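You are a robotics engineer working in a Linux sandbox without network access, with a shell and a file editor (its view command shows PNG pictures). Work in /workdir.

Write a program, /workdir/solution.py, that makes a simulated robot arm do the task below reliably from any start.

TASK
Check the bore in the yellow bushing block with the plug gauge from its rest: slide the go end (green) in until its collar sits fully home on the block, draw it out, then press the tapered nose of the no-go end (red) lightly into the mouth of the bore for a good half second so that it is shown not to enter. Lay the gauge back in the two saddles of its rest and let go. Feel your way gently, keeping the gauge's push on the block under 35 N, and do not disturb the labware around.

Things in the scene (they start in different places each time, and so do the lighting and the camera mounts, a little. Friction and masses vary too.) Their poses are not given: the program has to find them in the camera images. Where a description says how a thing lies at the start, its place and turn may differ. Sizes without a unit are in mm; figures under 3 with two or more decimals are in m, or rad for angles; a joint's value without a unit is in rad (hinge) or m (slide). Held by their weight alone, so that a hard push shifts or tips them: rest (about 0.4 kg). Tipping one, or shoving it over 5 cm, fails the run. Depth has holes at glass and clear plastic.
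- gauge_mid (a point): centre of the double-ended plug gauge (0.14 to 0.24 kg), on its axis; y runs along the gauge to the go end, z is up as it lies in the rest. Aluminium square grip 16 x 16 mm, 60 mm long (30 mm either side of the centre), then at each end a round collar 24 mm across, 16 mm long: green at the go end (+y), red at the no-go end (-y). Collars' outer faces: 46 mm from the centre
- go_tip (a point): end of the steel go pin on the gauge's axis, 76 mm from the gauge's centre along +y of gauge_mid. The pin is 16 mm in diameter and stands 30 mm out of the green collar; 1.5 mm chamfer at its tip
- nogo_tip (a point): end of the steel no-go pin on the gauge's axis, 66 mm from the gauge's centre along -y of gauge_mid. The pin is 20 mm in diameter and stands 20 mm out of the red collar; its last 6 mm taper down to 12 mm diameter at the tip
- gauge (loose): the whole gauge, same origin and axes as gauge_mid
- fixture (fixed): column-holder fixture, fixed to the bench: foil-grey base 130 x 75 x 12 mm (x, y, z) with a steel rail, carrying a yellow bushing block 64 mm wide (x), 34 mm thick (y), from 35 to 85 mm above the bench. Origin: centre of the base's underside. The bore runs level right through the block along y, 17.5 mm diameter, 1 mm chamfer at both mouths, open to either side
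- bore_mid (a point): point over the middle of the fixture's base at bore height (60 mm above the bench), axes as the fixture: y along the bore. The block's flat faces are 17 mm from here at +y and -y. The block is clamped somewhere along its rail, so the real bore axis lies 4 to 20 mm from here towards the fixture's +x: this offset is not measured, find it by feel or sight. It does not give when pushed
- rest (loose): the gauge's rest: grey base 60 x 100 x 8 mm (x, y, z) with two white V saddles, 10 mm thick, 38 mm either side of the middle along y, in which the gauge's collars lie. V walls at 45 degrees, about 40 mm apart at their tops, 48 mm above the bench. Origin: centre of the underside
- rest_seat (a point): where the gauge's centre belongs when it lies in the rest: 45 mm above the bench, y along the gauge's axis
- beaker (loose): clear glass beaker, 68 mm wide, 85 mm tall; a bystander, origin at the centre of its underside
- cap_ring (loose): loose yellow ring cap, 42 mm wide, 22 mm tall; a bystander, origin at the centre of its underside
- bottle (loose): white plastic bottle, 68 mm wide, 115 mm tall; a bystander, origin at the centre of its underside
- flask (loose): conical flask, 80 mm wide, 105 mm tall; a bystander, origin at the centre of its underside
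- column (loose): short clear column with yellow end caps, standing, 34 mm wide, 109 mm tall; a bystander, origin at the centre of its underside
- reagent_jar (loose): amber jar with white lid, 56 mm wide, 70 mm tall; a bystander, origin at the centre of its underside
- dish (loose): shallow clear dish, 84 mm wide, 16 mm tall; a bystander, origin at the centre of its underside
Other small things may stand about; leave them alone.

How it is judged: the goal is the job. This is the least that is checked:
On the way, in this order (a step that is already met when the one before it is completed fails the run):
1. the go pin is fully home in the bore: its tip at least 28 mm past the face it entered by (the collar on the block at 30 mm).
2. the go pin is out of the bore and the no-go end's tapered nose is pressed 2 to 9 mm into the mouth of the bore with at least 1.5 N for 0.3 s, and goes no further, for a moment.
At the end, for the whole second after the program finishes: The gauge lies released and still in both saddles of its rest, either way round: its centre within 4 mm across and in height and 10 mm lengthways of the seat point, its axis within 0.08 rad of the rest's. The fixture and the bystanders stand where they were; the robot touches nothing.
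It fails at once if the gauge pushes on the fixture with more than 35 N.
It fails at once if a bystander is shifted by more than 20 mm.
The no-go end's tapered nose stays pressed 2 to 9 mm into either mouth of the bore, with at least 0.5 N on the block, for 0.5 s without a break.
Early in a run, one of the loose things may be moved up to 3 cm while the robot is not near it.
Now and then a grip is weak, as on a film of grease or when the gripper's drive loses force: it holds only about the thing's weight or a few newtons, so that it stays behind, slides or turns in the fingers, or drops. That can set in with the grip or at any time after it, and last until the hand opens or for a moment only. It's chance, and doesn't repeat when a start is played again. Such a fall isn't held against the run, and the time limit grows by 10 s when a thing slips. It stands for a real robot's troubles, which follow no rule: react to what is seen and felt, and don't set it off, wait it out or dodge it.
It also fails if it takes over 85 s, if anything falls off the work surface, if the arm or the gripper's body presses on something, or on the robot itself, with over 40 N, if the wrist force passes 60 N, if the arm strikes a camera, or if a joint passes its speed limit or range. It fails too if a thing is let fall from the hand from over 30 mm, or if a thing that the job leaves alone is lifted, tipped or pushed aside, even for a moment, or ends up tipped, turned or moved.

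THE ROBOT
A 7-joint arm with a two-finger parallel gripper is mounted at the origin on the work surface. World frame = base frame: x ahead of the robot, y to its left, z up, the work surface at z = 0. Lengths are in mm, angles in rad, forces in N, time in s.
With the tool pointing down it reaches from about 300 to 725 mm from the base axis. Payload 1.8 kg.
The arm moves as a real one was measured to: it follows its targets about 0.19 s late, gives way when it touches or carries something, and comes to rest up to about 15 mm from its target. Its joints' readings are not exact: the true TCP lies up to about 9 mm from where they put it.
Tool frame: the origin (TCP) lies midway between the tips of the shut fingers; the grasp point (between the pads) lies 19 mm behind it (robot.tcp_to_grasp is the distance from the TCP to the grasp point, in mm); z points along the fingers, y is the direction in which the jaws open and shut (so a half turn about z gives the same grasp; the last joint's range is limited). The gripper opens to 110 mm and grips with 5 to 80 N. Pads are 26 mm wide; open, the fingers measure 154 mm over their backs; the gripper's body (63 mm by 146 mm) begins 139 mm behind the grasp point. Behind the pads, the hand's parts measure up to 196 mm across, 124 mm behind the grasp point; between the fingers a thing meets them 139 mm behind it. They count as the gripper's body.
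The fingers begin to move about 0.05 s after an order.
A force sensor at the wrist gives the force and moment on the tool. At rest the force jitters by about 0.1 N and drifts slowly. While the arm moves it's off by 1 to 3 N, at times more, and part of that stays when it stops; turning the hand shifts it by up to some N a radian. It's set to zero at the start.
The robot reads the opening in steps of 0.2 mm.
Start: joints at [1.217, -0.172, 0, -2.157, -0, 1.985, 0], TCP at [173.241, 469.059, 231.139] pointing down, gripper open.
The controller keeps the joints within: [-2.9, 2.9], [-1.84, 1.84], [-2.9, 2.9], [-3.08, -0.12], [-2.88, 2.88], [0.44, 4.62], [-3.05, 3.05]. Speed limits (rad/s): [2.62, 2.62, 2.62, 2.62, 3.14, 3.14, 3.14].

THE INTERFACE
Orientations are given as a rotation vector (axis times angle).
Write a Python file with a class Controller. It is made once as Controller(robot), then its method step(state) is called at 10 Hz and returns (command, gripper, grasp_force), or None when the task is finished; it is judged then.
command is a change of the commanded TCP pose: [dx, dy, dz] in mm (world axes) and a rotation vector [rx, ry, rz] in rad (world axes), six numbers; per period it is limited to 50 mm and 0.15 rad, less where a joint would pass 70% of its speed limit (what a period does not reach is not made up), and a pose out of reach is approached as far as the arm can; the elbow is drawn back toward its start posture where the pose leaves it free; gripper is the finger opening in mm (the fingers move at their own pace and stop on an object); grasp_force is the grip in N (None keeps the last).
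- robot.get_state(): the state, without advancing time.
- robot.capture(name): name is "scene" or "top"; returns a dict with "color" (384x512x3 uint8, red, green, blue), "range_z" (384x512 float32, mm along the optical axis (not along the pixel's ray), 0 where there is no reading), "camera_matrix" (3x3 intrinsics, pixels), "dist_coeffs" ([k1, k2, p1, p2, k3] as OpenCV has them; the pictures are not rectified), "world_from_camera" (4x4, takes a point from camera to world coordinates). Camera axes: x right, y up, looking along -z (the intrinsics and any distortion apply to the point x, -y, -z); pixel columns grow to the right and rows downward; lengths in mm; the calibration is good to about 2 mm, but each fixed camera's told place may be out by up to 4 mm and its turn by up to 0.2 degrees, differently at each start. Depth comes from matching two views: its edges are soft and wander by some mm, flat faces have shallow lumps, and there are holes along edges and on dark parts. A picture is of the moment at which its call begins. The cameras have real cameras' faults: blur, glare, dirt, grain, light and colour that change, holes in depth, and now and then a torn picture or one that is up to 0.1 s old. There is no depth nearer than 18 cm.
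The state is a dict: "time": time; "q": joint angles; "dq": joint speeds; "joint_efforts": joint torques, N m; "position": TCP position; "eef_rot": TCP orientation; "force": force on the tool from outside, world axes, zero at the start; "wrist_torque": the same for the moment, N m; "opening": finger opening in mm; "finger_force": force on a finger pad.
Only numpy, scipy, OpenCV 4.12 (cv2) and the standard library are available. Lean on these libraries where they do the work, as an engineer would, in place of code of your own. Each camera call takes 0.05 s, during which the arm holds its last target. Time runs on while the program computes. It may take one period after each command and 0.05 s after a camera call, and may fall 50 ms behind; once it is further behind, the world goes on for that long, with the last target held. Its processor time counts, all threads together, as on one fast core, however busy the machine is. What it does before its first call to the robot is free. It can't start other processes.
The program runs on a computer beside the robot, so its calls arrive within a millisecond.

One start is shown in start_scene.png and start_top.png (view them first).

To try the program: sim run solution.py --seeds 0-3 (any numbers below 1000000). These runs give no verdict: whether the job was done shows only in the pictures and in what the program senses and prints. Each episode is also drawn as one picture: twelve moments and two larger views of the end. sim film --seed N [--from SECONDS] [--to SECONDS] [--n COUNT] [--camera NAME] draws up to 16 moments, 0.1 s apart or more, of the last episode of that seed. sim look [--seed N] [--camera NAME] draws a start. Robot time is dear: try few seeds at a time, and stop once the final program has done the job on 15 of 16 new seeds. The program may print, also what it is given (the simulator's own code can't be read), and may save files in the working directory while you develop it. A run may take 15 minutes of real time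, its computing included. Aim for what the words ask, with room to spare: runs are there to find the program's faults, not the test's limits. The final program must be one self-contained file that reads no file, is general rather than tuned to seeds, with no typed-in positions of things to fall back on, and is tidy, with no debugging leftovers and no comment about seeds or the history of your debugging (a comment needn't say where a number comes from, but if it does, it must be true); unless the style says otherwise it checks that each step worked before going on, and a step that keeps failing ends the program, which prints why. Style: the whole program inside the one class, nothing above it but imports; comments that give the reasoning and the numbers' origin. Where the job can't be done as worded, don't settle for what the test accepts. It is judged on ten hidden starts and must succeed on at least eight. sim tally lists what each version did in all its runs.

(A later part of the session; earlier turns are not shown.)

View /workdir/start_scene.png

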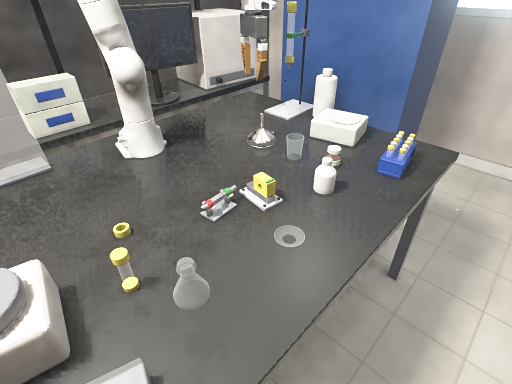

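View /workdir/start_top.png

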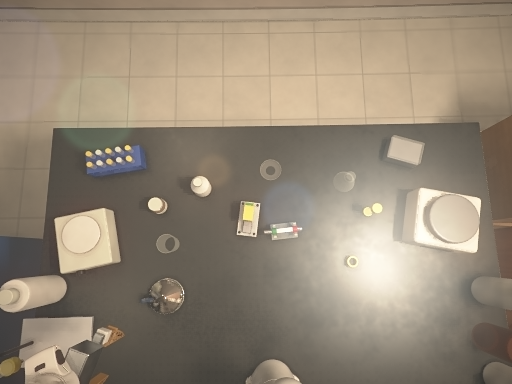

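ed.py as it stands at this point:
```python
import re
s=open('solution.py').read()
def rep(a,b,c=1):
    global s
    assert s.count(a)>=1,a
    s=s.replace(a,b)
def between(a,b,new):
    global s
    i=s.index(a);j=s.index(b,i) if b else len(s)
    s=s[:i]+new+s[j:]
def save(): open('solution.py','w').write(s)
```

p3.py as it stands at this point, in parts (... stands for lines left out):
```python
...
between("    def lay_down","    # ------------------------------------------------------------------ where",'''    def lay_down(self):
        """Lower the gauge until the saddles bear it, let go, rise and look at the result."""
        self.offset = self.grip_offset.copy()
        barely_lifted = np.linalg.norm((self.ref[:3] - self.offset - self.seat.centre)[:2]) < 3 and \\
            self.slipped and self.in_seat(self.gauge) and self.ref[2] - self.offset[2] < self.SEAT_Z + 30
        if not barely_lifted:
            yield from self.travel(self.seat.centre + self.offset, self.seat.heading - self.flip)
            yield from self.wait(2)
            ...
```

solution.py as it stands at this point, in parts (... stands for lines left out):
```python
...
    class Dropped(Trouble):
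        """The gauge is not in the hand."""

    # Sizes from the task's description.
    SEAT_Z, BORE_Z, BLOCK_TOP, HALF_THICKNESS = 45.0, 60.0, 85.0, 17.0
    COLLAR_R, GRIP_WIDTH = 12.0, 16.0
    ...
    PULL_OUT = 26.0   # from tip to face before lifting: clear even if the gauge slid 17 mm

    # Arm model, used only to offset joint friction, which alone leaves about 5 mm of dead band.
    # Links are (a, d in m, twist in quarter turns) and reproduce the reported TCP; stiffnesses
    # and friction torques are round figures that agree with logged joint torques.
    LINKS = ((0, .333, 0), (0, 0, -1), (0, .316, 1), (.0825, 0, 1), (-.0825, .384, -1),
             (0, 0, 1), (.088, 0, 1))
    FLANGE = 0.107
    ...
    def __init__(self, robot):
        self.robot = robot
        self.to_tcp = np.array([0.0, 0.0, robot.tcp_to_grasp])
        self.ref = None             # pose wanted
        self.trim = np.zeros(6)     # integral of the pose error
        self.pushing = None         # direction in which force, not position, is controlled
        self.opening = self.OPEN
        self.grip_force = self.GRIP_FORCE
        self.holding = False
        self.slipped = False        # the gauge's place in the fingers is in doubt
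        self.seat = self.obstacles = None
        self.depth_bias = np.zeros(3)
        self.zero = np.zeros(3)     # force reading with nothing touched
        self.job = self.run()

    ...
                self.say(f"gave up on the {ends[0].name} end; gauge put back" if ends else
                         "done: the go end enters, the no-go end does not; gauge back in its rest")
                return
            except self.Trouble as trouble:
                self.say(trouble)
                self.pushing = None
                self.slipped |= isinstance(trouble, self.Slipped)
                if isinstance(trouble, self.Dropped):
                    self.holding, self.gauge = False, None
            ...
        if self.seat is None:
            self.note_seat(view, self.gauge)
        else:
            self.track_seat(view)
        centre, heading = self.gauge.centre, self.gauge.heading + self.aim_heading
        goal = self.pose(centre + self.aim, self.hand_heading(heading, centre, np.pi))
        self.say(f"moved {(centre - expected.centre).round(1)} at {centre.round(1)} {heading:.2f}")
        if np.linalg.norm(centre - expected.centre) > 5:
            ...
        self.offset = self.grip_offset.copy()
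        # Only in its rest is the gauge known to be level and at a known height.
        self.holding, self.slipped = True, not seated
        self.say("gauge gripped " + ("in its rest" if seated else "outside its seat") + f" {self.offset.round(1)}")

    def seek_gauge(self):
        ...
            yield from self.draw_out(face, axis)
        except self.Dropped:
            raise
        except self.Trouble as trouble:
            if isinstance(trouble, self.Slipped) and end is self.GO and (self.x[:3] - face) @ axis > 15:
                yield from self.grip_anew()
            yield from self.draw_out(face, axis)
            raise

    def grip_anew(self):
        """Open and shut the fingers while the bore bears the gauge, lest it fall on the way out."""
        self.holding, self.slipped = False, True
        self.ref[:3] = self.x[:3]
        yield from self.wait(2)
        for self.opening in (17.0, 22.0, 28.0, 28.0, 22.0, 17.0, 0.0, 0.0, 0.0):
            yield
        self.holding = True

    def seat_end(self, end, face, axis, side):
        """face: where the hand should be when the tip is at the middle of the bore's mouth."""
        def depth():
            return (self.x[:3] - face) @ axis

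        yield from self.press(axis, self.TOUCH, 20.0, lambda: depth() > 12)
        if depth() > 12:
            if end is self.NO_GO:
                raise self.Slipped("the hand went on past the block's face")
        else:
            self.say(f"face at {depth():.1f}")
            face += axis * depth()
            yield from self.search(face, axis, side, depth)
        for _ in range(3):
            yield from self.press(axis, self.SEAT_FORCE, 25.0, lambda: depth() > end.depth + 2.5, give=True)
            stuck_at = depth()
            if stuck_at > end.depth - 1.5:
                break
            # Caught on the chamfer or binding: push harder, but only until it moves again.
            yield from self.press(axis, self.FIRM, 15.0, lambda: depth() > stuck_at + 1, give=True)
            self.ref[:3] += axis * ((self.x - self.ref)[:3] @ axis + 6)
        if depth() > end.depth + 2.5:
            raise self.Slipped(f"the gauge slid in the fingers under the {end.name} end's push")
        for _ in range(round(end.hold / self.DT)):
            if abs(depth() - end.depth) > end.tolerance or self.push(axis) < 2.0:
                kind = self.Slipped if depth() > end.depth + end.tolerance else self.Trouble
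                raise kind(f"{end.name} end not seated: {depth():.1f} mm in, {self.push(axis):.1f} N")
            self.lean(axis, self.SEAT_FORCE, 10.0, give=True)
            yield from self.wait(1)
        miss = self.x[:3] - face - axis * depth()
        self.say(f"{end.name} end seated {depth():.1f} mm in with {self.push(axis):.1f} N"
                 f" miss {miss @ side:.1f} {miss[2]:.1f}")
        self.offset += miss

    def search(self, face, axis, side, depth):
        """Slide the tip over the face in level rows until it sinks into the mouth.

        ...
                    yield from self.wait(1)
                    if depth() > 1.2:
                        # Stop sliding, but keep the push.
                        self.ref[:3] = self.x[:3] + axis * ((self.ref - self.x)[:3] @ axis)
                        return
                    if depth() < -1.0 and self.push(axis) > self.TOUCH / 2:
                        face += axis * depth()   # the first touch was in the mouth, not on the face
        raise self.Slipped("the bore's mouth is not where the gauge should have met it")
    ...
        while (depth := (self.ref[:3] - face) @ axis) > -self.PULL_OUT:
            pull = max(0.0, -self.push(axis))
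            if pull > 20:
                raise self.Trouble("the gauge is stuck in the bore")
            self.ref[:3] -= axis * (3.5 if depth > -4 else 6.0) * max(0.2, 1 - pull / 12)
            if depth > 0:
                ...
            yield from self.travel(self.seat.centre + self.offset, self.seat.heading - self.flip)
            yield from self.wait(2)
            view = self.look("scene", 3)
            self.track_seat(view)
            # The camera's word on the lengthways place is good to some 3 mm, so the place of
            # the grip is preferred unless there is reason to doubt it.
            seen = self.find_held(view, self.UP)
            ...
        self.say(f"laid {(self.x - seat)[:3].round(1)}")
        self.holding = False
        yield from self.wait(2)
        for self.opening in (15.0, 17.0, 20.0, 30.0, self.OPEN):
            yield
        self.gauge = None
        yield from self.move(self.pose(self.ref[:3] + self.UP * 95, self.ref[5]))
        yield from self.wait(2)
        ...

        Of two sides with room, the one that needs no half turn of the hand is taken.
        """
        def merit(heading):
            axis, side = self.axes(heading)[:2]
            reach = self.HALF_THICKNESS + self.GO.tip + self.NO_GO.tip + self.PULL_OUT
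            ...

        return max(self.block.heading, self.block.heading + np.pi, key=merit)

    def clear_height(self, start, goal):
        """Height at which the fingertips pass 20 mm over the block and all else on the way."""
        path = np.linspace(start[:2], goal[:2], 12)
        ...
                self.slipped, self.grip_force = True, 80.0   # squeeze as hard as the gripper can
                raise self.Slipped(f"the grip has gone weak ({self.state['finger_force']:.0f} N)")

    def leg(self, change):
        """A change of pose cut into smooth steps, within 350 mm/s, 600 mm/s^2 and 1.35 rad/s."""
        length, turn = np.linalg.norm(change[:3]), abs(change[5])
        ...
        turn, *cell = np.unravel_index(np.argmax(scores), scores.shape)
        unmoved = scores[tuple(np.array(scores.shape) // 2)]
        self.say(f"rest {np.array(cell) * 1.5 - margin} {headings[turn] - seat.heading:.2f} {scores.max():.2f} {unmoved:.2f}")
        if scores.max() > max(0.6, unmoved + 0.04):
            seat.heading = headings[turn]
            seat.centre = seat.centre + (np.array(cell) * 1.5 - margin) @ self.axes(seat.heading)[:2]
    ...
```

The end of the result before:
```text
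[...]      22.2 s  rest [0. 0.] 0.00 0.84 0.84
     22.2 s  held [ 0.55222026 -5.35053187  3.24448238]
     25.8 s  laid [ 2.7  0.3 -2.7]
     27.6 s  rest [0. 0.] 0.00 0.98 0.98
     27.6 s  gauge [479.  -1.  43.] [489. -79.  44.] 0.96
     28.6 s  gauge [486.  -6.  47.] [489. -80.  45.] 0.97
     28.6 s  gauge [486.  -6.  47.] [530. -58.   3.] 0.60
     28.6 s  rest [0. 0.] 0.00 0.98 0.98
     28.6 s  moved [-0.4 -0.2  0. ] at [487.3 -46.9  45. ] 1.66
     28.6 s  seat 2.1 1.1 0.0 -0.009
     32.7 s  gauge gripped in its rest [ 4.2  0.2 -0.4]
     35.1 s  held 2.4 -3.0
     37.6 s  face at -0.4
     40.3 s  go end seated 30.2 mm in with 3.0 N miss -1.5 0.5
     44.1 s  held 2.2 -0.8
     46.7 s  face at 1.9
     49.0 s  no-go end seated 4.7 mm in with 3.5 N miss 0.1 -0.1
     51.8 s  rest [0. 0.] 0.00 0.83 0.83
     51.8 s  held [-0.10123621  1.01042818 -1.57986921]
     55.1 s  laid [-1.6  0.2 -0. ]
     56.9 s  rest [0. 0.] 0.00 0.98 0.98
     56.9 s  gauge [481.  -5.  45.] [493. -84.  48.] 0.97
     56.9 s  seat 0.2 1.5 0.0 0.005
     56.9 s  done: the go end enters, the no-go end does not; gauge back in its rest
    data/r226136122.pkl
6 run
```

```bash
cd /workdir; cat > t8.py <<'E'
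import pickle,glob,numpy as np,cv2
rows=[]
for f in sorted(glob.glob('data/r*.pkl'))[2:]:
    log,pics,msgs=pickle.load(open(f,'rb'));p=[x for x in pics if x[1]=='scene']
    g=lambda x:cv2.GaussianBlur(x[2].mean(2).astype(np.float32),(0,0),1)-cv2.GaussianBlur(x[2].mean(2).astype(np.float32),(0,0),6)
    im=np.dstack([g(p[0]),g(p[1]),g(p[-1])])*3+110
    rows.append(cv2.resize(np.clip(im,0,255).astype(np.uint8)[110:330,70:430],(400,244)))
while len(rows)%5: rows.append(rows[0]*0)
cv2.imwrite('t.png',np.vstack([np.hstack(rows[i:i+5]) for i in range(0,len(rows),5)]))
E
python3 t8.py
```

View /workdir/t.png

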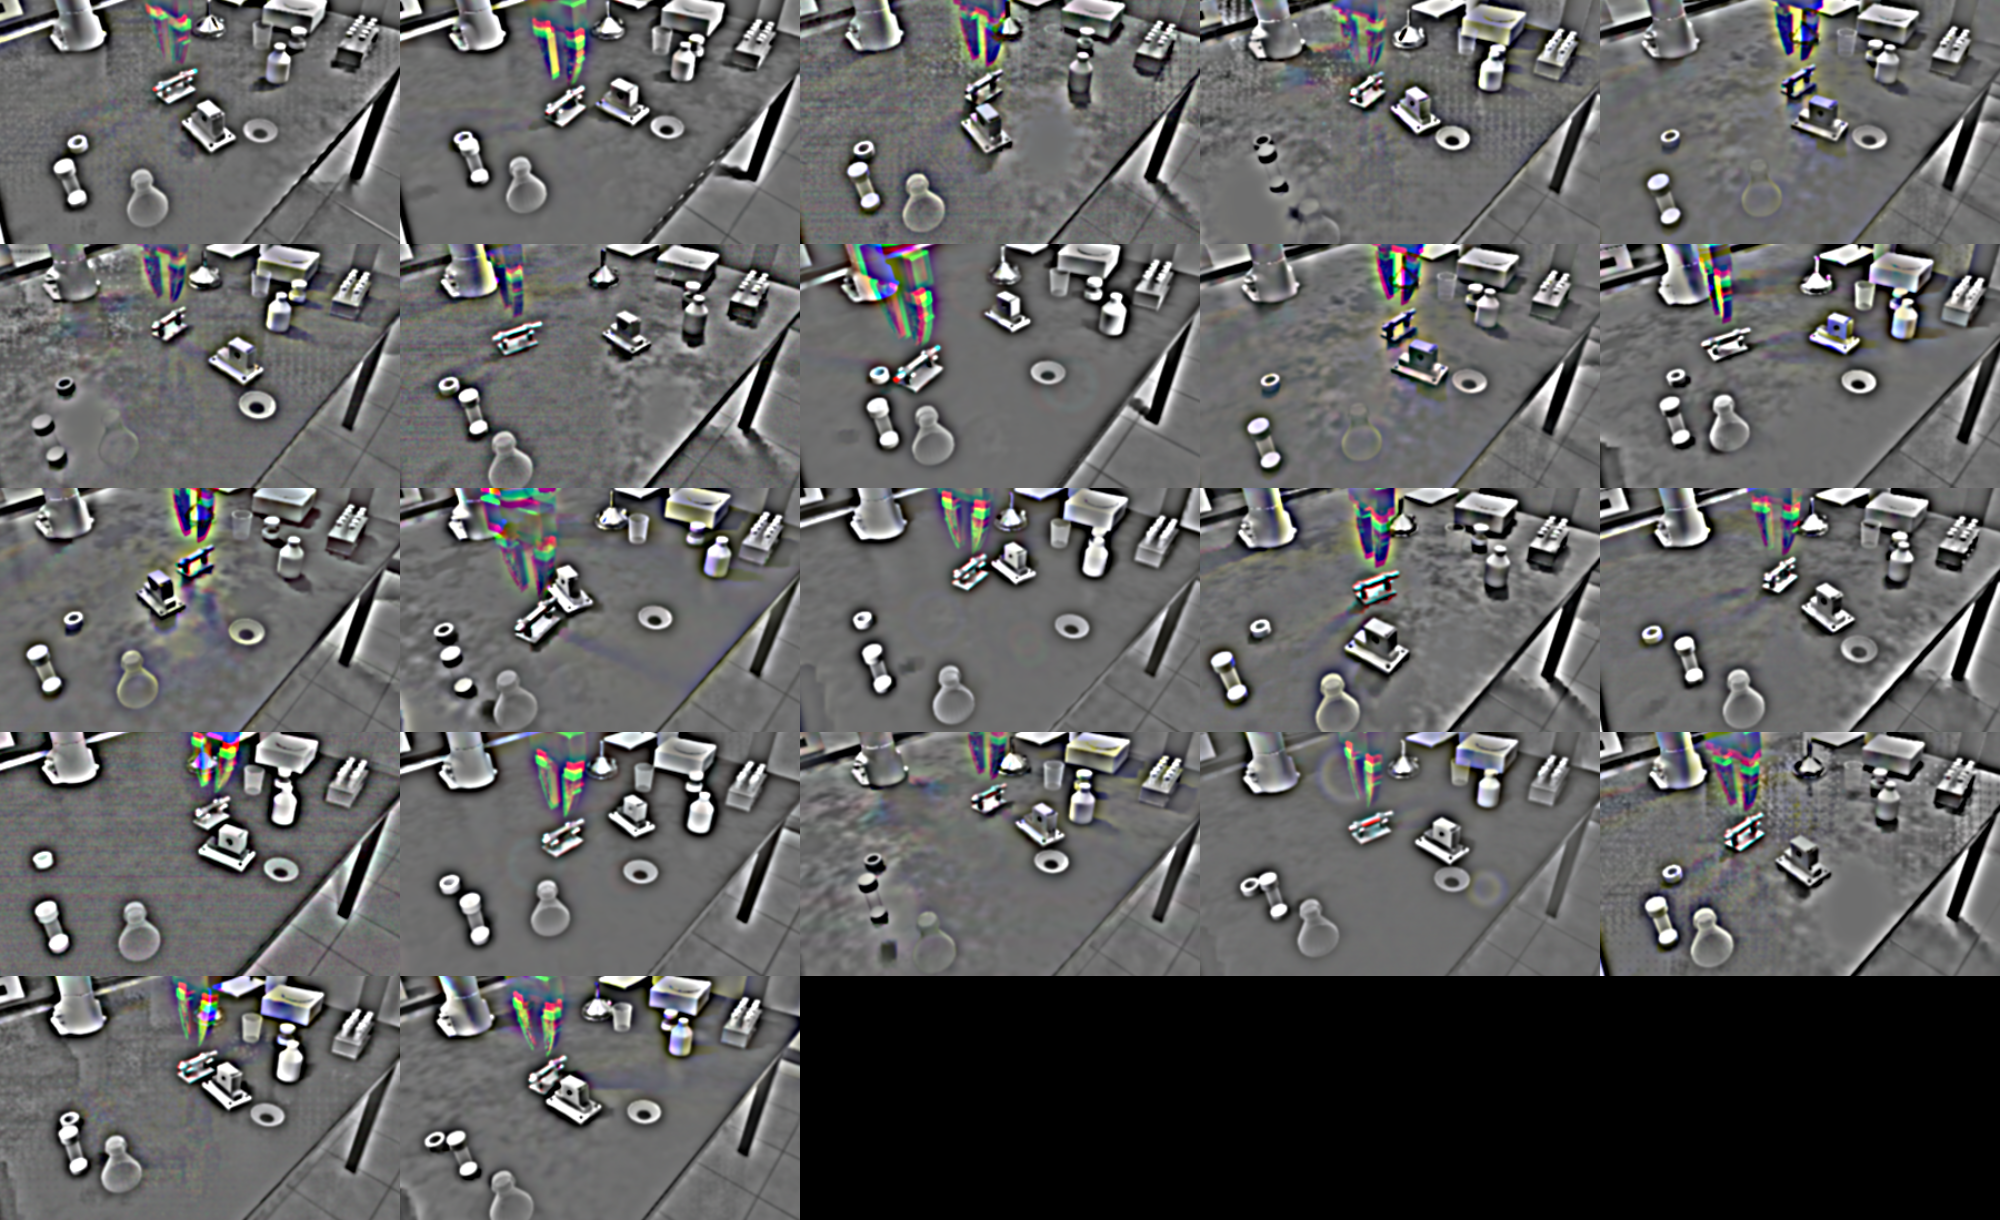

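```bash
cd /workdir; cat > p5.py <<'E'
from ed import *
import ed,re
rep('''    # Sizes from the task''','''    class Stuck(Exception):
        """Any further move would strain the fixture."""

    # Sizes from the task''')
rep('''            except self.Trouble as trouble:
                self.say(trouble)''','''            except self.Stuck as stuck:
                self.say(f"stopped: {stuck}")
                return
            except self.Trouble as trouble:
                self.say(trouble)''')
rep('raise self.Trouble("the gauge is stuck in the bore")','raise self.Stuck("the gauge will not come out of the bore")')
rep('''        except self.Trouble as trouble:
            if isinstance(trouble, self.Slipped) and end is self.GO and (self.x[:3] - face) @ axis > 15:
                yield from self.grip_anew()
''','''        except self.Trouble:
            # Whatever went wrong at the block, the likeliest cause is the gauge's seat in the fingers.
            self.slipped = True
            if min(self.entered, (self.x[:3] - face) @ axis) > 15:
                yield from self.grip_anew()
''')
rep('''        self.holding, self.slipped = False, True
        self.ref[:3] = self.x[:3]
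        yield from self.wait(2)
        for self.opening in (17.0, 22.0, 28.0, 28.0, 22.0, 17.0, 0.0, 0.0, 0.0):
            yield
        self.holding = True
''','''        self.ref[:3] = self.x[:3]
        yield from self.wait(2)
        yield from self.work_fingers(17, 22, 28, 28, 22, 17, 0, 0, 0)
''')
rep('''        for self.opening in (15.0, 17.0, 20.0, 30.0, self.OPEN):
            yield
''','''        yield from self.work_fingers(15, 17, 20, 30, self.OPEN)
''')
rep('''    def leg(self''','''    def work_fingers(self, *openings):
        """One opening per period, as the fingers would otherwise snap at full speed."""
        for opening in openings:
            self.opening = float(opening)
            yield

    def leg(self''')
between("    def seat_end","        for _ in range(3):",'''    def seat_end(self, end, face, axis, side):
        """Touch the face, find the mouth, push the end home and hold it there.

        face is where the hand should be with the tip at the mouth; the touch corrects it in place.
        """
        def depth():
            return (self.x[:3] - face) @ axis

        def beyond(limit):
            # Travel against next to no force is entry; against more, it may be the grip sliding.
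            if self.push(axis) < 1.2:
                self.entered = max(self.entered, depth())
            return depth() > limit

        self.entered = 0.0
        yield from self.press(axis, self.TOUCH, 20.0, lambda: beyond(12))
        if depth() > 12:
            if self.entered > 12:
                self.block.centre += side * self.SWEEP   # the bore itself is here
            raise self.Slipped("the tip did not meet the block's face")
        face += axis * depth()
        yield from self.search(face, axis, side, depth)
''')
rep("25.0, lambda: depth() > end.depth + 2.5, give=True)","25.0, lambda: beyond(end.depth + 2.5), give=True)")
rep('''                kind = self.Slipped if depth() > end.depth + end.tolerance else self.Trouble
                raise kind(f"{end.name} end not seated: {depth():.1f} mm in, {self.push(axis):.1f} N")
''','''                raise self.Trouble(f"{end.name} end not seated: {depth():.1f} mm in, {self.push(axis):.1f} N")
''')
between("        miss = self.x","    def search",'''        self.say(f"{end.name} end seated: {depth():.1f} mm past the face, {self.push(axis):.1f} N")
        self.offset += self.x[:3] - face - axis * depth()   # the bore is now known by feel

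''')
rep("            # Caught on the chamfer or binding: push harder, but only until it moves again.","            # Caught on the chamfer or binding: push harder until it moves, then ease off again.")
between("        def merit(heading):","    def clear_height",'''        reach = self.HALF_THICKNESS + self.PULL_OUT + self.GO.tip + self.NO_GO.tip
        saddles = np.array(list(itertools.product((-43, 43), (-25, 0, 25))))
        saddles = self.seat.centre + saddles @ self.axes(self.seat.heading)[:2]

        def room(points, heading):
            ahead, across, _ = self.axes(heading) @ (points - self.block.centre).T
            # The gauge sweeps a lane 24 mm to either side, search included; the fingers 40 mm.
            half_width = np.where((-ahead > 45) & (-ahead < reach - 50), 40, 24)
            gaps = np.hypot(ahead - np.clip(ahead, -reach, 0), np.maximum(np.abs(across) - half_width, 0))
            return gaps.min(initial=np.inf)

        def merit(heading):
            # Over 30 mm is enough even if the thing is moved meanwhile. Brushing the rest is the
            # lesser evil, should both sides be tight.
            no_turn = np.cos(heading - self.ref[5] - self.flip) * end.sign > 0
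            return min(room(self.obstacles, heading), max(room(saddles, heading), 8), 35) + 5 * no_turn

        return max(self.block.heading, self.block.heading + np.pi, key=merit)

''')
rep('''        else:
            self.track_seat(view)
        centre, heading''','''        elif np.linalg.norm(self.gauge.centre - self.seat.centre) < 70:   # else the hand may hide the rest
            self.track_seat(view)
        centre, heading''')
rep("max(0.6, unmoved + 0.04)","max(0.65, unmoved + 0.04)")
ed.s=re.sub(r'\n *self\.say\(f"(moved|held|laid|seat|rest|gauge \{)[^\n]*','',ed.s)
rep(''' + f" {self.offset.round(1)}")''',')')
rep('''    # Links are (a, d in m, twist in quarter turns) and reproduce the reported TCP; stiffnesses
    # and friction torques are round figures that agree with logged joint torques.
''','''    # Links are (a, d in m, twist in quarter turns) and match the reported joint angles and TCP.
    # Stiffnesses (SI) and friction (N m) are rough figures; the integral takes up the remainder.
''')
rep('''        self.ref = None             # pose wanted
''','''        self.x = self.ref = None    # pose measured, pose wanted
''')
rep('''        self.seat = self.obstacles = None
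        self.depth_bias = np.zeros(3)
''','''        self.flip = 0.0             # gauge's heading (towards the go end) less the hand's
        self.offset = self.grip_offset = None   # hand less gauge: best estimate, and as gripped
        self.entered = 0.0          # how far the present end has slid freely into the bore
        self.block = self.gauge = self.seat = self.obstacles = None
        self.depth_bias = np.zeros(3)           # gauge's place by depth less that by colour
''')
rep('''        barely_lifted = np.linalg.norm((self.ref[:3] - self.offset - self.seat.centre)[:2]) < 3 and \\
            self.slipped and self.in_seat(self.gauge) and self.ref[2] - self.offset[2] < self.SEAT_Z + 30
''','''        # A grip that fails just over the saddles is best put straight back, without rising first.
        away = self.ref[:3] - self.offset - self.seat.centre
        barely_lifted = self.in_seat(self.gauge) and np.linalg.norm(away[:2]) < 3 and away[2] < 30
''')
save()
E
python3 p5.py; awk 'length>112{print FILENAME":"NR": "length}' solution.py; cat solution.py
```

```text
solution.py:380: 117
import itertools
from collections import deque
from types import SimpleNamespace

import cv2
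import numpy as np
from scipy import ndimage, optimize
from scipy.spatial.transform import Rotation


class Controller:
    """Checks a bore with a go / no-go plug gauge.

    The cameras place things to a few mm, which is too coarse for a pin with 1.5 mm of play, so
    each end of the gauge is brought lightly against the block beside the bore and slid along the
    face until it drops in. The face touched on the way is the zero for the depth of entry.

    Places of things are kept as the scene camera sees them. Gripping the gauge where it was seen
    ties the arm's readings to that camera (self.offset), so the errors of both largely cancel.
    A pose is (x, y, z, tilt about x, tilt about y, heading) of the point between the pads.
    The job is a generator that yields once per control period. Units: mm, rad, N, s.
    """

    class Trouble(Exception):
        """A step did not work, and may be tried again."""

    class Slipped(Trouble):
        """The gauge is still in the hand, but no longer where it was gripped."""

    class Dropped(Trouble):
        """The gauge is not in the hand."""

    class Stuck(Exception):
        """Any further move would strain the fixture."""

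    # Sizes from the task's description.
    SEAT_Z, BORE_Z, BLOCK_TOP, HALF_THICKNESS = 45.0, 60.0, 85.0, 17.0
    COLLAR_R, GRIP_WIDTH = 12.0, 16.0
    # sign: which end of the gauge's axis; tip: distance from its centre; depth: entry when seated.
    # The nose's taper (radius 6 to 10 over 6 mm) meets the 8.75 mm bore radius 4.1 mm from its
    # tip, at the bottom of the 1 mm chamfer. It is held there for twice the half second asked.
    GO = SimpleNamespace(name="go", sign=1, tip=76.0, depth=30.0, tolerance=1.8, hold=0.2)
    NO_GO = SimpleNamespace(name="no-go", sign=-1, tip=66.0, depth=5.1, tolerance=2.2, hold=1.0)

    DT = 0.1
    UP = np.array([0.0, 0.0, 1.0])
    GRIP_FORCE = 60.0
    OPEN = 52.0       # 18 mm either side of the grip covers the camera's and the arm's errors
    TOUCH = 2.6       # push for feeling along the face: well clear of the sensor's noise
    SEAT_FORCE = 3.6  # push on a seated end: over twice the 1.5 N that counts as pressing
    FIRM = 12.0       # push to free a sticking end: a third of the 35 N allowed
    SWEEP = 10.0      # how far to either side of the expected bore the tip feels
    TRIES = 6
    STANDOFF = 12.0   # from tip to face before an approach
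    PULL_OUT = 26.0   # from tip to face before lifting: clear even if the gauge slid 17 mm

    # Arm model, used only to offset joint friction, which alone leaves about 5 mm of dead band.
    # Links are (a, d in m, twist in quarter turns) and match the reported joint angles and TCP.
    # Stiffnesses (SI) and friction (N m) are rough figures; the integral takes up the remainder.
    LINKS = ((0, .333, 0), (0, 0, -1), (0, .316, 1), (.0825, 0, 1), (-.0825, .384, -1),
             (0, 0, 1), (.088, 0, 1))
    FLANGE = 0.107
    LEVER = 0.335     # m from the force sensor to the pads: moment over force in a level push
    JOINT_STIFFNESS = np.diag([40.0, 30, 50, 25, 35, 25, 10])
    FLANGE_STIFFNESS = np.diag([400.0, 400, 400, 15, 15, 15])
    FRICTION = np.array([0.36, 1.1, 0.36, 0.8, 0.54, 0.45, 0.34])

    def __init__(self, robot):
        self.robot = robot
        self.to_tcp = np.array([0.0, 0.0, robot.tcp_to_grasp])
        self.x = self.ref = None    # pose measured, pose wanted
        self.trim = np.zeros(6)     # integral of the pose error
        self.pushing = None         # direction in which force, not position, is controlled
        self.opening = self.OPEN
        self.grip_force = self.GRIP_FORCE
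        self.holding = False
        self.slipped = False        # the gauge's place in the fingers is in doubt
        self.flip = 0.0             # gauge's heading (towards the go end) less the hand's
        self.offset = self.grip_offset = None   # hand less gauge: best estimate, and as gripped
        self.entered = 0.0          # how far the present end has slid freely into the bore
        self.block = self.gauge = self.seat = self.obstacles = None
        self.depth_bias = np.zeros(3)           # gauge's place by depth less that by colour
        self.zero = np.zeros(3)     # force reading with nothing touched
        self.job = self.run()

    def step(self, state):
        self.sense(state)
        try:
            next(self.job)
        except StopIteration:
            return None
        return self.servo(), self.opening, self.grip_force

    def say(self, text):
        print(f"{self.state['time']:5.1f} s  {text}")

    # ------------------------------------------------------------------ the job

    def run(self):
        """Do the steps in order; after trouble, get a sound grip again and go on from there."""
        ends = [self.GO, self.NO_GO]
        for tries_left in reversed(range(self.TRIES)):
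            try:
                if self.obstacles is None:
                    self.survey()
                if self.holding and self.slipped:
                    yield from self.lay_down()
                if not self.holding:
                    yield from self.pick_up()
                    if ends and self.slipped:
                        yield from self.lay_down()
                        yield from self.pick_up()
                while ends and tries_left:
                    yield from self.try_end(ends)
                yield from self.lay_down()
                if not self.in_seat(self.gauge):
                    raise self.Trouble("the gauge does not lie properly in its rest")
                self.say(f"gave up on the {ends[0].name} end; gauge put back" if ends else
                         "done: the go end enters, the no-go end does not; gauge back in its rest")
                return
            except self.Stuck as stuck:
                self.say(f"stopped: {stuck}")
                return
            except self.Trouble as trouble:
                self.say(trouble)
                self.pushing = None
                self.slipped |= isinstance(trouble, self.Slipped)
                if isinstance(trouble, self.Dropped):
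                    self.holding, self.gauge = False, None
            yield
        self.say("stopped: too many steps failed")

    def pick_up(self):
        """Grip the gauge by its middle, wherever it lies."""
        self.opening, self.grip_force = self.OPEN, self.GRIP_FORCE
        if self.gauge is None:
            yield from self.seek_gauge()
        expected = self.gauge
        yield from self.travel(expected.centre + self.aim, expected.heading, period=np.pi)
        yield from self.wait(1)
        # Look again from close by: things may have been moved, and a dropped gauge rolls.
        view = self.look("scene", 3)
        self.gauge = self.find_gauge(view) or expected
        if self.seat is None:
            self.note_seat(view, self.gauge)
        elif np.linalg.norm(self.gauge.centre - self.seat.centre) < 70:   # else the hand may hide the rest
            self.track_seat(view)
        centre, heading = self.gauge.centre, self.gauge.heading + self.aim_heading
        goal = self.pose(centre + self.aim, self.hand_heading(heading, centre, np.pi))
        if np.linalg.norm(centre - expected.centre) > 5:
            yield from self.move(self.pose([*goal[:2], self.ref[2]], goal[5]))
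        self.tare()
        seated = self.in_seat(self.gauge)
        if seated:
            yield from self.move(goal, guard=8.0)
        else:
            # The fingertips may meet the bench or whatever the gauge lies on: feel for it.
            yield from self.move(self.pose(goal[:3] + self.UP * 28, goal[5]), guard=8.0)
            yield from self.wait(3)
            self.tare()
            yield from self.press(-self.UP, self.TOUCH, 25.0, lambda: self.x[2] < goal[2] + 3)
            self.pushing = None
            self.ref[2] = self.x[2] + 2.5
        yield from self.settle()
        yield from self.close_centred()
        self.flip = np.pi * round((heading - goal[5]) / np.pi)
        self.grip_offset = self.x[:3] - centre
        self.offset = self.grip_offset.copy()
        # Only in its rest is the gauge known to be level and at a known height.
        self.holding, self.slipped = True, not seated
        self.say("gauge gripped " + ("in its rest" if seated else "outside its seat"))

    def seek_gauge(self):
        """Find a lost gauge; if the scene camera cannot see it, clear the top camera's view."""
        yield from self.move(self.pose([*self.ref[:2], max(self.ref[2], 160.0)], self.ref[5]))
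        yield from self.wait(3)
        self.gauge = self.find_gauge(self.look("scene", 3))
        if self.gauge is None:
            yield from self.move(self.pose([*self.ref[:2], self.home[2]], self.ref[5]))
            yield from self.move(self.home)
            self.gauge = self.find_gauge(self.look("top", 3)) or self.find_gauge(self.look("scene", 3))
        if self.gauge is None:
            raise self.Trouble("the gauge is not to be seen")

    def close_centred(self):
        """Close slowly, and centre the hand on the gauge when the first pad touches it.

        Closing off centre would drag the gauge up the wall of its V or shift the rest, and its
        height and place in the hand would then be unknown. A sideways touch shows best in the
        wrist's moment, as the fingertips are some 0.3 m from the sensor.
        """
        along, across = self.axes(self.ref[5])[:2]
        moment = self.state["wrist_torque"] @ along
        while self.opening > self.GRIP_WIDTH + 1:
            self.opening -= 2.4
            yield
            felt = self.state["wrist_torque"] @ along - moment
            if abs(felt) > 0.15:
                shift = np.sign(felt) * (self.state["opening"] - self.GRIP_WIDTH) / 2
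                self.opening = self.state["opening"] + 3
                yield from self.move(self.pose(self.x[:3] + shift * across, self.ref[5]))
                yield from self.settle()
                break
            moment += 0.3 * felt
        while self.opening > self.GRIP_WIDTH - 4:
            self.opening -= 4 if self.opening > self.GRIP_WIDTH + 6 else 2.4
            yield
        self.opening = 0.0
        yield from self.wait(2)
        if not 9 < self.state["opening"] < 23:   # the pads give 3 mm; the grip's diagonal is 22.6
            raise self.Dropped(f"fingers closed to {self.state['opening']:.1f} mm, not on the grip")

    def try_end(self, ends):
        """Seat the first of the ends in the bore, strike it off the list, and draw it out."""
        end = ends[0]
        heading = self.choose_approach(end)
        axis, side = self.axes(heading)[:2]
        face = self.block.centre - axis * (self.HALF_THICKNESS + end.tip)
        # Start well beside the bore, so that the flat of the tip is sure to meet the face.
        start = face - axis * self.STANDOFF + side * self.SWEEP
        yield from self.travel(start + self.offset, heading + (end.sign < 0) * np.pi - self.flip)
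        yield from self.wait(3)
        # Seen next to the block, the gauge shares the camera's errors with it. A half turn of
        # the hand also reverses however far off centre the gauge was gripped.
        seen = self.find_held(self.look("scene", 3), side)
        if seen is None or abs(seen @ side) > 14:
            raise self.Slipped("the gauge is not seen where the hand should hold it")
        self.offset -= seen
        yield from self.move(self.pose(start + self.offset, self.ref[5]), guard=10.0)
        yield from self.settle()
        self.tare()
        face = face + self.offset
        try:
            yield from self.seat_end(end, face, axis, side)
            ends.pop(0)
            yield from self.draw_out(face, axis)
        except self.Dropped:
            raise
        except self.Trouble:
            # Whatever went wrong at the block, the likeliest cause is the gauge's seat in the fingers.
            self.slipped = True
            if min(self.entered, (self.x[:3] - face) @ axis) > 15:
                yield from self.grip_anew()
            yield from self.draw_out(face, axis)
            raise

    def grip_anew(self):
        """Open and shut the fingers while the bore bears the gauge, lest it fall on the way out."""
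        self.ref[:3] = self.x[:3]
        yield from self.wait(2)
        yield from self.work_fingers(17, 22, 28, 28, 22, 17, 0, 0, 0)

    def seat_end(self, end, face, axis, side):
        """Touch the face, find the mouth, push the end home and hold it there.

        face is where the hand should be with the tip at the mouth; the touch corrects it in place.
        """
        def depth():
            return (self.x[:3] - face) @ axis

        def beyond(limit):
            # Travel against next to no force is entry; against more, it may be the grip sliding.
            if self.push(axis) < 1.2:
                self.entered = max(self.entered, depth())
            return depth() > limit

        self.entered = 0.0
        yield from self.press(axis, self.TOUCH, 20.0, lambda: beyond(12))
        if depth() > 12:
            if self.entered > 12:
                self.block.centre += side * self.SWEEP   # the bore itself is here
            raise self.Slipped("the tip did not meet the block's face")
        face += axis * depth()
        yield from self.search(face, axis, side, depth)
        for _ in range(3):
            yield from self.press(axis, self.SEAT_FORCE, 25.0, lambda: beyond(end.depth + 2.5), give=True)
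            stuck_at = depth()
            if stuck_at > end.depth - 1.5:
                break
            # Caught on the chamfer or binding: push harder until it moves, then ease off again.
            yield from self.press(axis, self.FIRM, 15.0, lambda: depth() > stuck_at + 1, give=True)
            self.ref[:3] += axis * ((self.x - self.ref)[:3] @ axis + 6)
        if depth() > end.depth + 2.5:
            raise self.Slipped(f"the gauge slid in the fingers under the {end.name} end's push")
        for _ in range(round(end.hold / self.DT)):
            if abs(depth() - end.depth) > end.tolerance or self.push(axis) < 2.0:
                raise self.Trouble(f"{end.name} end not seated: {depth():.1f} mm in, {self.push(axis):.1f} N")
            self.lean(axis, self.SEAT_FORCE, 10.0, give=True)
            yield from self.wait(1)
        self.say(f"{end.name} end seated: {depth():.1f} mm past the face, {self.push(axis):.1f} N")
        self.offset += self.x[:3] - face - axis * depth()   # the bore is now known by feel

    def search(self, face, axis, side, depth):
        """Slide the tip over the face in level rows until it sinks into the mouth.

        The chamfers catch a tip within 3.25 mm of the bore's axis, so rows 3.5 mm apart overlap.
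        """
        for row, height in enumerate((0.0, 3.5, -3.5, 7.0, -7.0)):
            for across in np.array([self.SWEEP, -self.SWEEP]) * (-1) ** row:
< truncated lines 301-613 >
...b = (colours.sum(0, dtype=np.float32) - colours.min(0) - colours.max(0)) / (count - 2)
        ranges = np.stack([shot["range_z"] for shot in shots])
        readings = (ranges > 0).sum(0)
        depth = np.where(readings > 0, ranges.sum(0) / np.maximum(readings, 1), np.nan)
        mount = shots[0]["world_from_camera"]
        view = SimpleNamespace(rgb=rgb, eye=mount[:3, 3], turn=mount[:3, :3] * [1, -1, -1],
                               matrix=shots[0]["camera_matrix"],
                               distortion=np.asarray(shots[0]["dist_coeffs"], float))
        pixels = np.indices(depth.shape, np.float32)[::-1].reshape(2, -1).T.copy()
        flat = cv2.undistortPoints(pixels[:, None], view.matrix, view.distortion)[:, 0]
        view.rays = (flat @ view.turn[:, :2].T + view.turn[:, 2]).reshape(*depth.shape, 3)
        view.cloud = view.eye + view.rays * depth[..., None]
        return view

    @staticmethod
    def project(view, points):
        local = (np.reshape(points, (-1, 3)) - view.eye) @ view.turn
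        return cv2.projectPoints(local, np.zeros(3), np.zeros(3), view.matrix, view.distortion)[0][:, 0]

    def window(self, view, point):
        """The 64 pixel square round a point, and its top left corner."""
        corner = self.project(view, point)[0].round() - 32
        return cv2.getRectSubPix(view.rgb, (64, 64), tuple(corner + 31.5)), corner

    @staticmethod
    def paint(outlines, colours):
        """Convex shapes drawn in order into a window, at four times its resolution."""
        canvas = np.zeros((256, 256, 3), np.uint8)
        for outline, colour in zip(outlines, colours):
            hull = cv2.convexHull(((outline * 4 + 1.5) * 16).astype(np.int32))
            cv2.fillConvexPoly(canvas, hull, colour, shift=4)
        return cv2.resize(canvas, (64, 64), interpolation=cv2.INTER_AREA).astype(np.float32) / 255

    @staticmethod
    def minimise(cost, starts, steps, evaluations=120):
        """The best of simplex searches from several starts."""
        simplex = np.vstack([np.zeros(len(steps)), np.diag(steps)])
        return min((optimize.minimize(cost, start, method="Nelder-Mead", options=dict(
            initial_simplex=start + simplex, maxfev=evaluations)) for start in np.array(starts)),
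            key=lambda fit: fit.fun)

    @staticmethod
    def in_reach(points):
        radius = np.hypot(points[..., 0], points[..., 1])
        return (radius > 250) & (radius < 900) & (points[..., 0] > 0) & (points[..., 2] > -15)

    def find_block(self, scene, top):
        """The middle of the bore and its heading."""
        # The block is the largest yellow thing whose top is about 85 mm high.
        red, green, blue = cv2.split(cv2.GaussianBlur(scene.rgb, (0, 0), 1))
        height = scene.cloud[..., 2]
        yellow = (np.minimum(red, green) - blue > 25) & self.in_reach(scene.cloud)
        yellow &= (height > 25) & (height < 105)
        labels, _ = ndimage.label(ndimage.binary_closing(yellow))
        candidates = []
        for label, box in enumerate(ndimage.find_objects(labels), 1):
            points = scene.cloud[box][(labels[box] == label) & yellow[box]]
            if len(points) >= 60:
                upper = points[points[:, 2] > np.percentile(points[:, 2], 95) - 15].mean(0)
                if abs(upper[2] - 80) < 16:
                    candidates.append((len(points) * np.sum((upper - scene.eye) ** 2), *upper[:2]))
        if not candidates:
            raise self.Trouble("the yellow block is not to be seen")
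        rough = max(candidates)[1:]

        # Depth is lumpy, so the place comes from the colour picture and the known heights:
        # first from the yellow outline, then from the edges of the block and of its base.
        patch, corner = self.window(scene, [*rough, self.BORE_Z])
        tint = patch[..., 1] - patch[..., 2]
        tint -= np.median(tint)
        tint = np.clip(tint / (0.7 * np.percentile(tint, 96)), 0, 1)
        box = np.array(list(itertools.product((-17, 17), (-32, 32), (35, 85))))

        def outline_cost(p):
            outline = self.project(scene, box @ self.axes(p[2]) + [*p[:2], 0]) - corner
            return np.sum((self.paint([outline], [255])[..., 0] - tint) ** 2)

        fit = self.minimise(outline_cost, [[*rough, a] for a in np.arange(0.1, np.pi, 0.5)],
                            [5, 5, 0.1], 60).x
        eye = self.axes(fit[2]) @ (scene.eye - [*fit[:2], self.BORE_Z])
        hidden = box[np.argmin(box @ np.sign(eye))]
        edges = [(a, b) for a, b in itertools.combinations(box, 2)
                 if np.sum(a != b) == 1 and (a != hidden).any() and (b != hidden).any()]
        block_cost = self.edge_cost(scene, edges, fit, colour_weight=3)
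        fit = self.minimise(block_cost, [fit], [2, 2, 0.03]).x

        # The long base gives the best heading; a view of it counts by its contrast, and the top
        # view, which is not foreshortened, double. The block sits up to 20 mm off its middle.
        plate = np.array([(37.5, 65, 12), (37.5, -65, 12), (-37.5, -65, 12), (-37.5, 65, 12)])
        grid = fit + np.mgrid[-12:13:3, -30:31:3].reshape(2, -1).T @ self.axes(fit[2])[:2]
        headings, weights = [fit[2]], [1.0]
        for view, weight in ((scene, 1), (top, 2)):
            cost = self.edge_cost(view, list(zip(plate, np.roll(plate, 1, 0))), fit)
            base = self.minimise(cost, sorted(grid, key=cost)[:3], [2, 2, 0.03], 80)
            if abs(base.x[2] - fit[2]) < 0.08:
                headings.append(base.x[2])
                weights.append(weight * max(0.0, -base.fun - 4))
        heading = np.average(headings, weights=weights)
        place = self.minimise(lambda p: block_cost([*p, heading]), [fit[:2]], [1, 1], 50).x
        return SimpleNamespace(centre=np.array([*place, self.BORE_Z]), heading=heading)

    def rectify(self, view, place, heading, half_length, half_width):
        """The level of the rest's base round a place, as a grey map with cells of 1.5 mm."""
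        along, across = np.mgrid[-half_length:half_length + 1:1.5, -half_width:half_width + 1:1.5]
        points = np.dstack([along, across]) @ self.axes(heading)[:2] + [*place[:2], 8]
        pixels = self.project(view, points).reshape(*along.shape, 2).astype(np.float32)
        return cv2.remap(view.rgb, pixels, None, cv2.INTER_LINEAR).mean(2), points

    def note_seat(self, view, gauge):
        """Take the gauge's first place as its seat, and remember how the rest's base looks."""
        picture, points = self.rectify(view, gauge.centre, gauge.heading, 60, 42)
        # Leave out what the gauge hides: where the line of sight passes close to its axis.
        raised = points + (view.eye - points) * (self.SEAT_Z - 8) / (view.eye[2] - 8)
        shown = np.abs((raised - gauge.centre) @ self.axes(gauge.heading)[1]) > 20
        self.seat = SimpleNamespace(centre=gauge.centre, heading=gauge.heading,
                                    picture=picture, mask=shown.astype(np.float32))

    def track_seat(self, view):
        """Follow the rest if it clearly stands elsewhere: little more than 1 N will slide it."""
        seat, margin = self.seat, 45
        headings = seat.heading + 0.04 * np.arange(-7, 8)
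        scores = np.nan_to_num([cv2.matchTemplate(
            self.rectify(view, seat.centre, heading, 60 + margin, 42 + margin)[0], seat.picture,
            cv2.TM_CCOEFF_NORMED, mask=seat.mask) for heading in headings], posinf=0)
        turn, *cell = np.unravel_index(np.argmax(scores), scores.shape)
        unmoved = scores[tuple(np.array(scores.shape) // 2)]
        if scores.max() > max(0.65, unmoved + 0.04):
            seat.heading = headings[turn]
            seat.centre = seat.centre + (np.array(cell) * 1.5 - margin) @ self.axes(seat.heading)[:2]

    def edge_cost(self, view, edges, guess, colour_weight=0):
        """Cost of (x, y, heading): minus the contrast across a model's edges placed there."""
        points, ahead = [], []
        for a, b in np.array(edges, float):
            count = 4 * round(np.linalg.norm(b - a) / 16)
            points.extend(np.linspace(a, b, count + 2)[1:-1])
            ahead.extend(np.linspace(a, b, count + 2)[2:])

        def pixels(model, p):
            return self.project(view, model @ self.axes(p[2]) + [p[0], p[1], 0])

        points, ahead = np.array(points), np.array(ahead)
        normals = (pixels(ahead, guess) - pixels(points, guess))[:, ::-1] * [1, -1]
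        normals *= 0.7 / np.linalg.norm(normals, axis=1, keepdims=True)

        def cost(p):
            # Runs of four samples are averaged against grain; the root keeps one bright edge
            # from outvoting the rest.
            at = pixels(points, p)
            sides = cv2.remap(view.rgb, np.float32([at + normals, at - normals]), None, cv2.INTER_CUBIC)
            step = (sides[0] - sides[1]).reshape(-1, 4, 3).mean(1)
            contrast = np.hypot(step.mean(1), colour_weight * step.std(1))
            return -np.sqrt(contrast + 4).mean()

        return cost

    @staticmethod
    def collar_tints(rgb):
        """Greenness and redness; the orange of the fingers counts as neither."""
        red, green, blue = cv2.split(rgb)
        return green - np.maximum(red, blue), red - np.maximum(green, blue) - 1.5 * np.abs(green - blue)

    def find_gauge(self, view):
        """The gauge, a green and a red spot 76 mm apart, or None."""
        region = self.in_reach(view.cloud) & (view.cloud[..., 2] < 100)
        spots = []
        for tint in self.collar_tints(cv2.GaussianBlur(view.rgb, (0, 0), 1)):
            tint -= np.median(tint[region])
            labels, _ = ndimage.label((tint > 10) & region)
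            spots.append([])
            for label, box in enumerate(ndimage.find_objects(labels), 1):
                inside = labels[box] == label
                if 5 <= inside.sum() <= 250:
                    weights = tint[box][inside]
                    spots[-1].append((weights.sum(), np.average(view.cloud[box][inside], 0, weights)))
        fits = []
        for (_, green), (_, red) in itertools.product(*spots):
            if abs(np.linalg.norm(green - red) - 76) < 18:
                by_depth, heading = (green + red) / 2, np.arctan2(*(green - red)[1::-1])
                centre = by_depth - self.depth_bias
                # Lying level in the rest or on the bench, its height is known and the colours
                # place it well; propped on something, the coarser depth has to do.
                level = self.seat is None or abs(green[2] - red[2]) < 18
                if self.seat is None or (level and abs(centre[2] - self.SEAT_Z) < 13):
                    centre[2] = self.SEAT_Z
                elif level and centre[2] < 26:
                    centre[2] = self.COLLAR_R
                fit = self.fit_gauge(view, centre, heading)
                if not level:
                    fit.centre, fit.heading = centre, heading
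                fit.by_depth = by_depth
                fits.append(fit)
        return max((fit for fit in fits if fit.match > 0.5), key=lambda fit: fit.match, default=None)

    def collar_matcher(self, view, near, heading):
        """A function that tells how well each collar of a level gauge matches the picture."""
        patch, corner = self.window(view, near)
        tints = [np.maximum(tint - np.median(tint), 0) for tint in self.collar_tints(patch)]
        angles = np.arange(12) * np.pi / 6

        def rod(radius, *ends):
            return [[x, radius * np.cos(a), radius * np.sin(a)] for a in angles for x in ends]

        parts = np.array([rod(10, -60, -46), rod(12, -46, -30), rod(9, -30, 30),
                          rod(12, 30, 46), rod(8, 46, 76)])
        colours = [0, (0, 255), 0, 255, 0]
        order = 1 if (view.eye - near) @ self.axes(heading)[0] > 0 else -1

        def match(centre, heading):
            outlines = self.project(view, parts @ self.axes(heading) + centre).reshape(5, -1, 2) - corner
            drawn = cv2.GaussianBlur(self.paint(outlines[::order], colours[::order]), (0, 0), 0.7)
            scores = []
            for shape, tint in zip(cv2.split(drawn), tints):
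                around = cv2.dilate(shape, np.ones((7, 7))) > 0.1
                # The added 10 grey levels keep faint smudges from matching well.
                scores.append(np.sum(shape * tint)
                              / (np.linalg.norm(shape) * np.hypot(np.linalg.norm(tint[around]), 40) + 1e-6))
            return scores

        return match

    def fit_gauge(self, view, centre, heading):
        match = self.collar_matcher(view, centre, heading)
        fit = self.minimise(lambda p: -np.mean(match([*p[:2], centre[2]], p[2])),
                            [[*centre[:2], heading]], [5, 5, 0.1])
        return SimpleNamespace(centre=np.array([*fit.x[:2], centre[2]]), heading=fit.x[2], match=-fit.fun)

    def find_held(self, view, other):
        """How far the held gauge is from where it should be, or None if it is not seen.

        Only the collar nearer the camera is used, as a finger may hide the other. That gives two
        of the three coordinates: along the gauge, and in the other direction named.
        """
        centre, heading = self.x[:3] - self.offset, self.x[5] + self.flip
        plane = np.array([self.axes(heading)[0], other])
        match = self.collar_matcher(view, centre, heading)
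        nearer = 0 if (view.eye - centre) @ plane[0] > 0 else 1

        def cost(p):
            return -match(centre + p @ plane, heading)[nearer]

        start = min(np.mgrid[-28:29:7, -28:29:7].reshape(2, -1).T, key=cost)
        fit = self.minimise(cost, [start], [3, 3], 50)
        return fit.x @ plane if -fit.fun > 0.5 else None

    def find_obstacles(self, scene, top):
        """Points of whatever stands high enough to be in the way, other than block and gauge."""
        # Glass gives no depth. A hole in the top view is tall glass, rather than glare or the
        # flat dish, unless the scene camera sees right through that spot at the gauge's height.
        rays = top.rays[ndimage.binary_opening(np.isnan(top.cloud[..., 2]), np.ones((3, 3)))]
        glass = top.eye + rays * ((self.BORE_Z - top.eye[2]) / rays[:, 2:])
        glass = glass[self.in_reach(glass)]
        if len(glass):
            behind = ndimage.map_coordinates(scene.cloud[..., 2], self.project(scene, glass).T[::-1], order=0)
            glass = glass[~(behind < self.BORE_Z - 20)]
            glass[:, 2] = 105   # the flask's height
        solid = ndimage.binary_opening(top.cloud[..., 2] > 32, np.ones((2, 2)))
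        points = np.vstack([top.cloud[solid], glass])
        points = points[self.in_reach(points) & (points[:, 2] < 200)]
        for thing, size in ((self.block, (45, 95)), (self.gauge, (95, 45))):
            local = (points - thing.centre) @ self.axes(thing.heading).T
            points = points[(np.abs(local[:, :2]) > size).any(1)]
        return points
```

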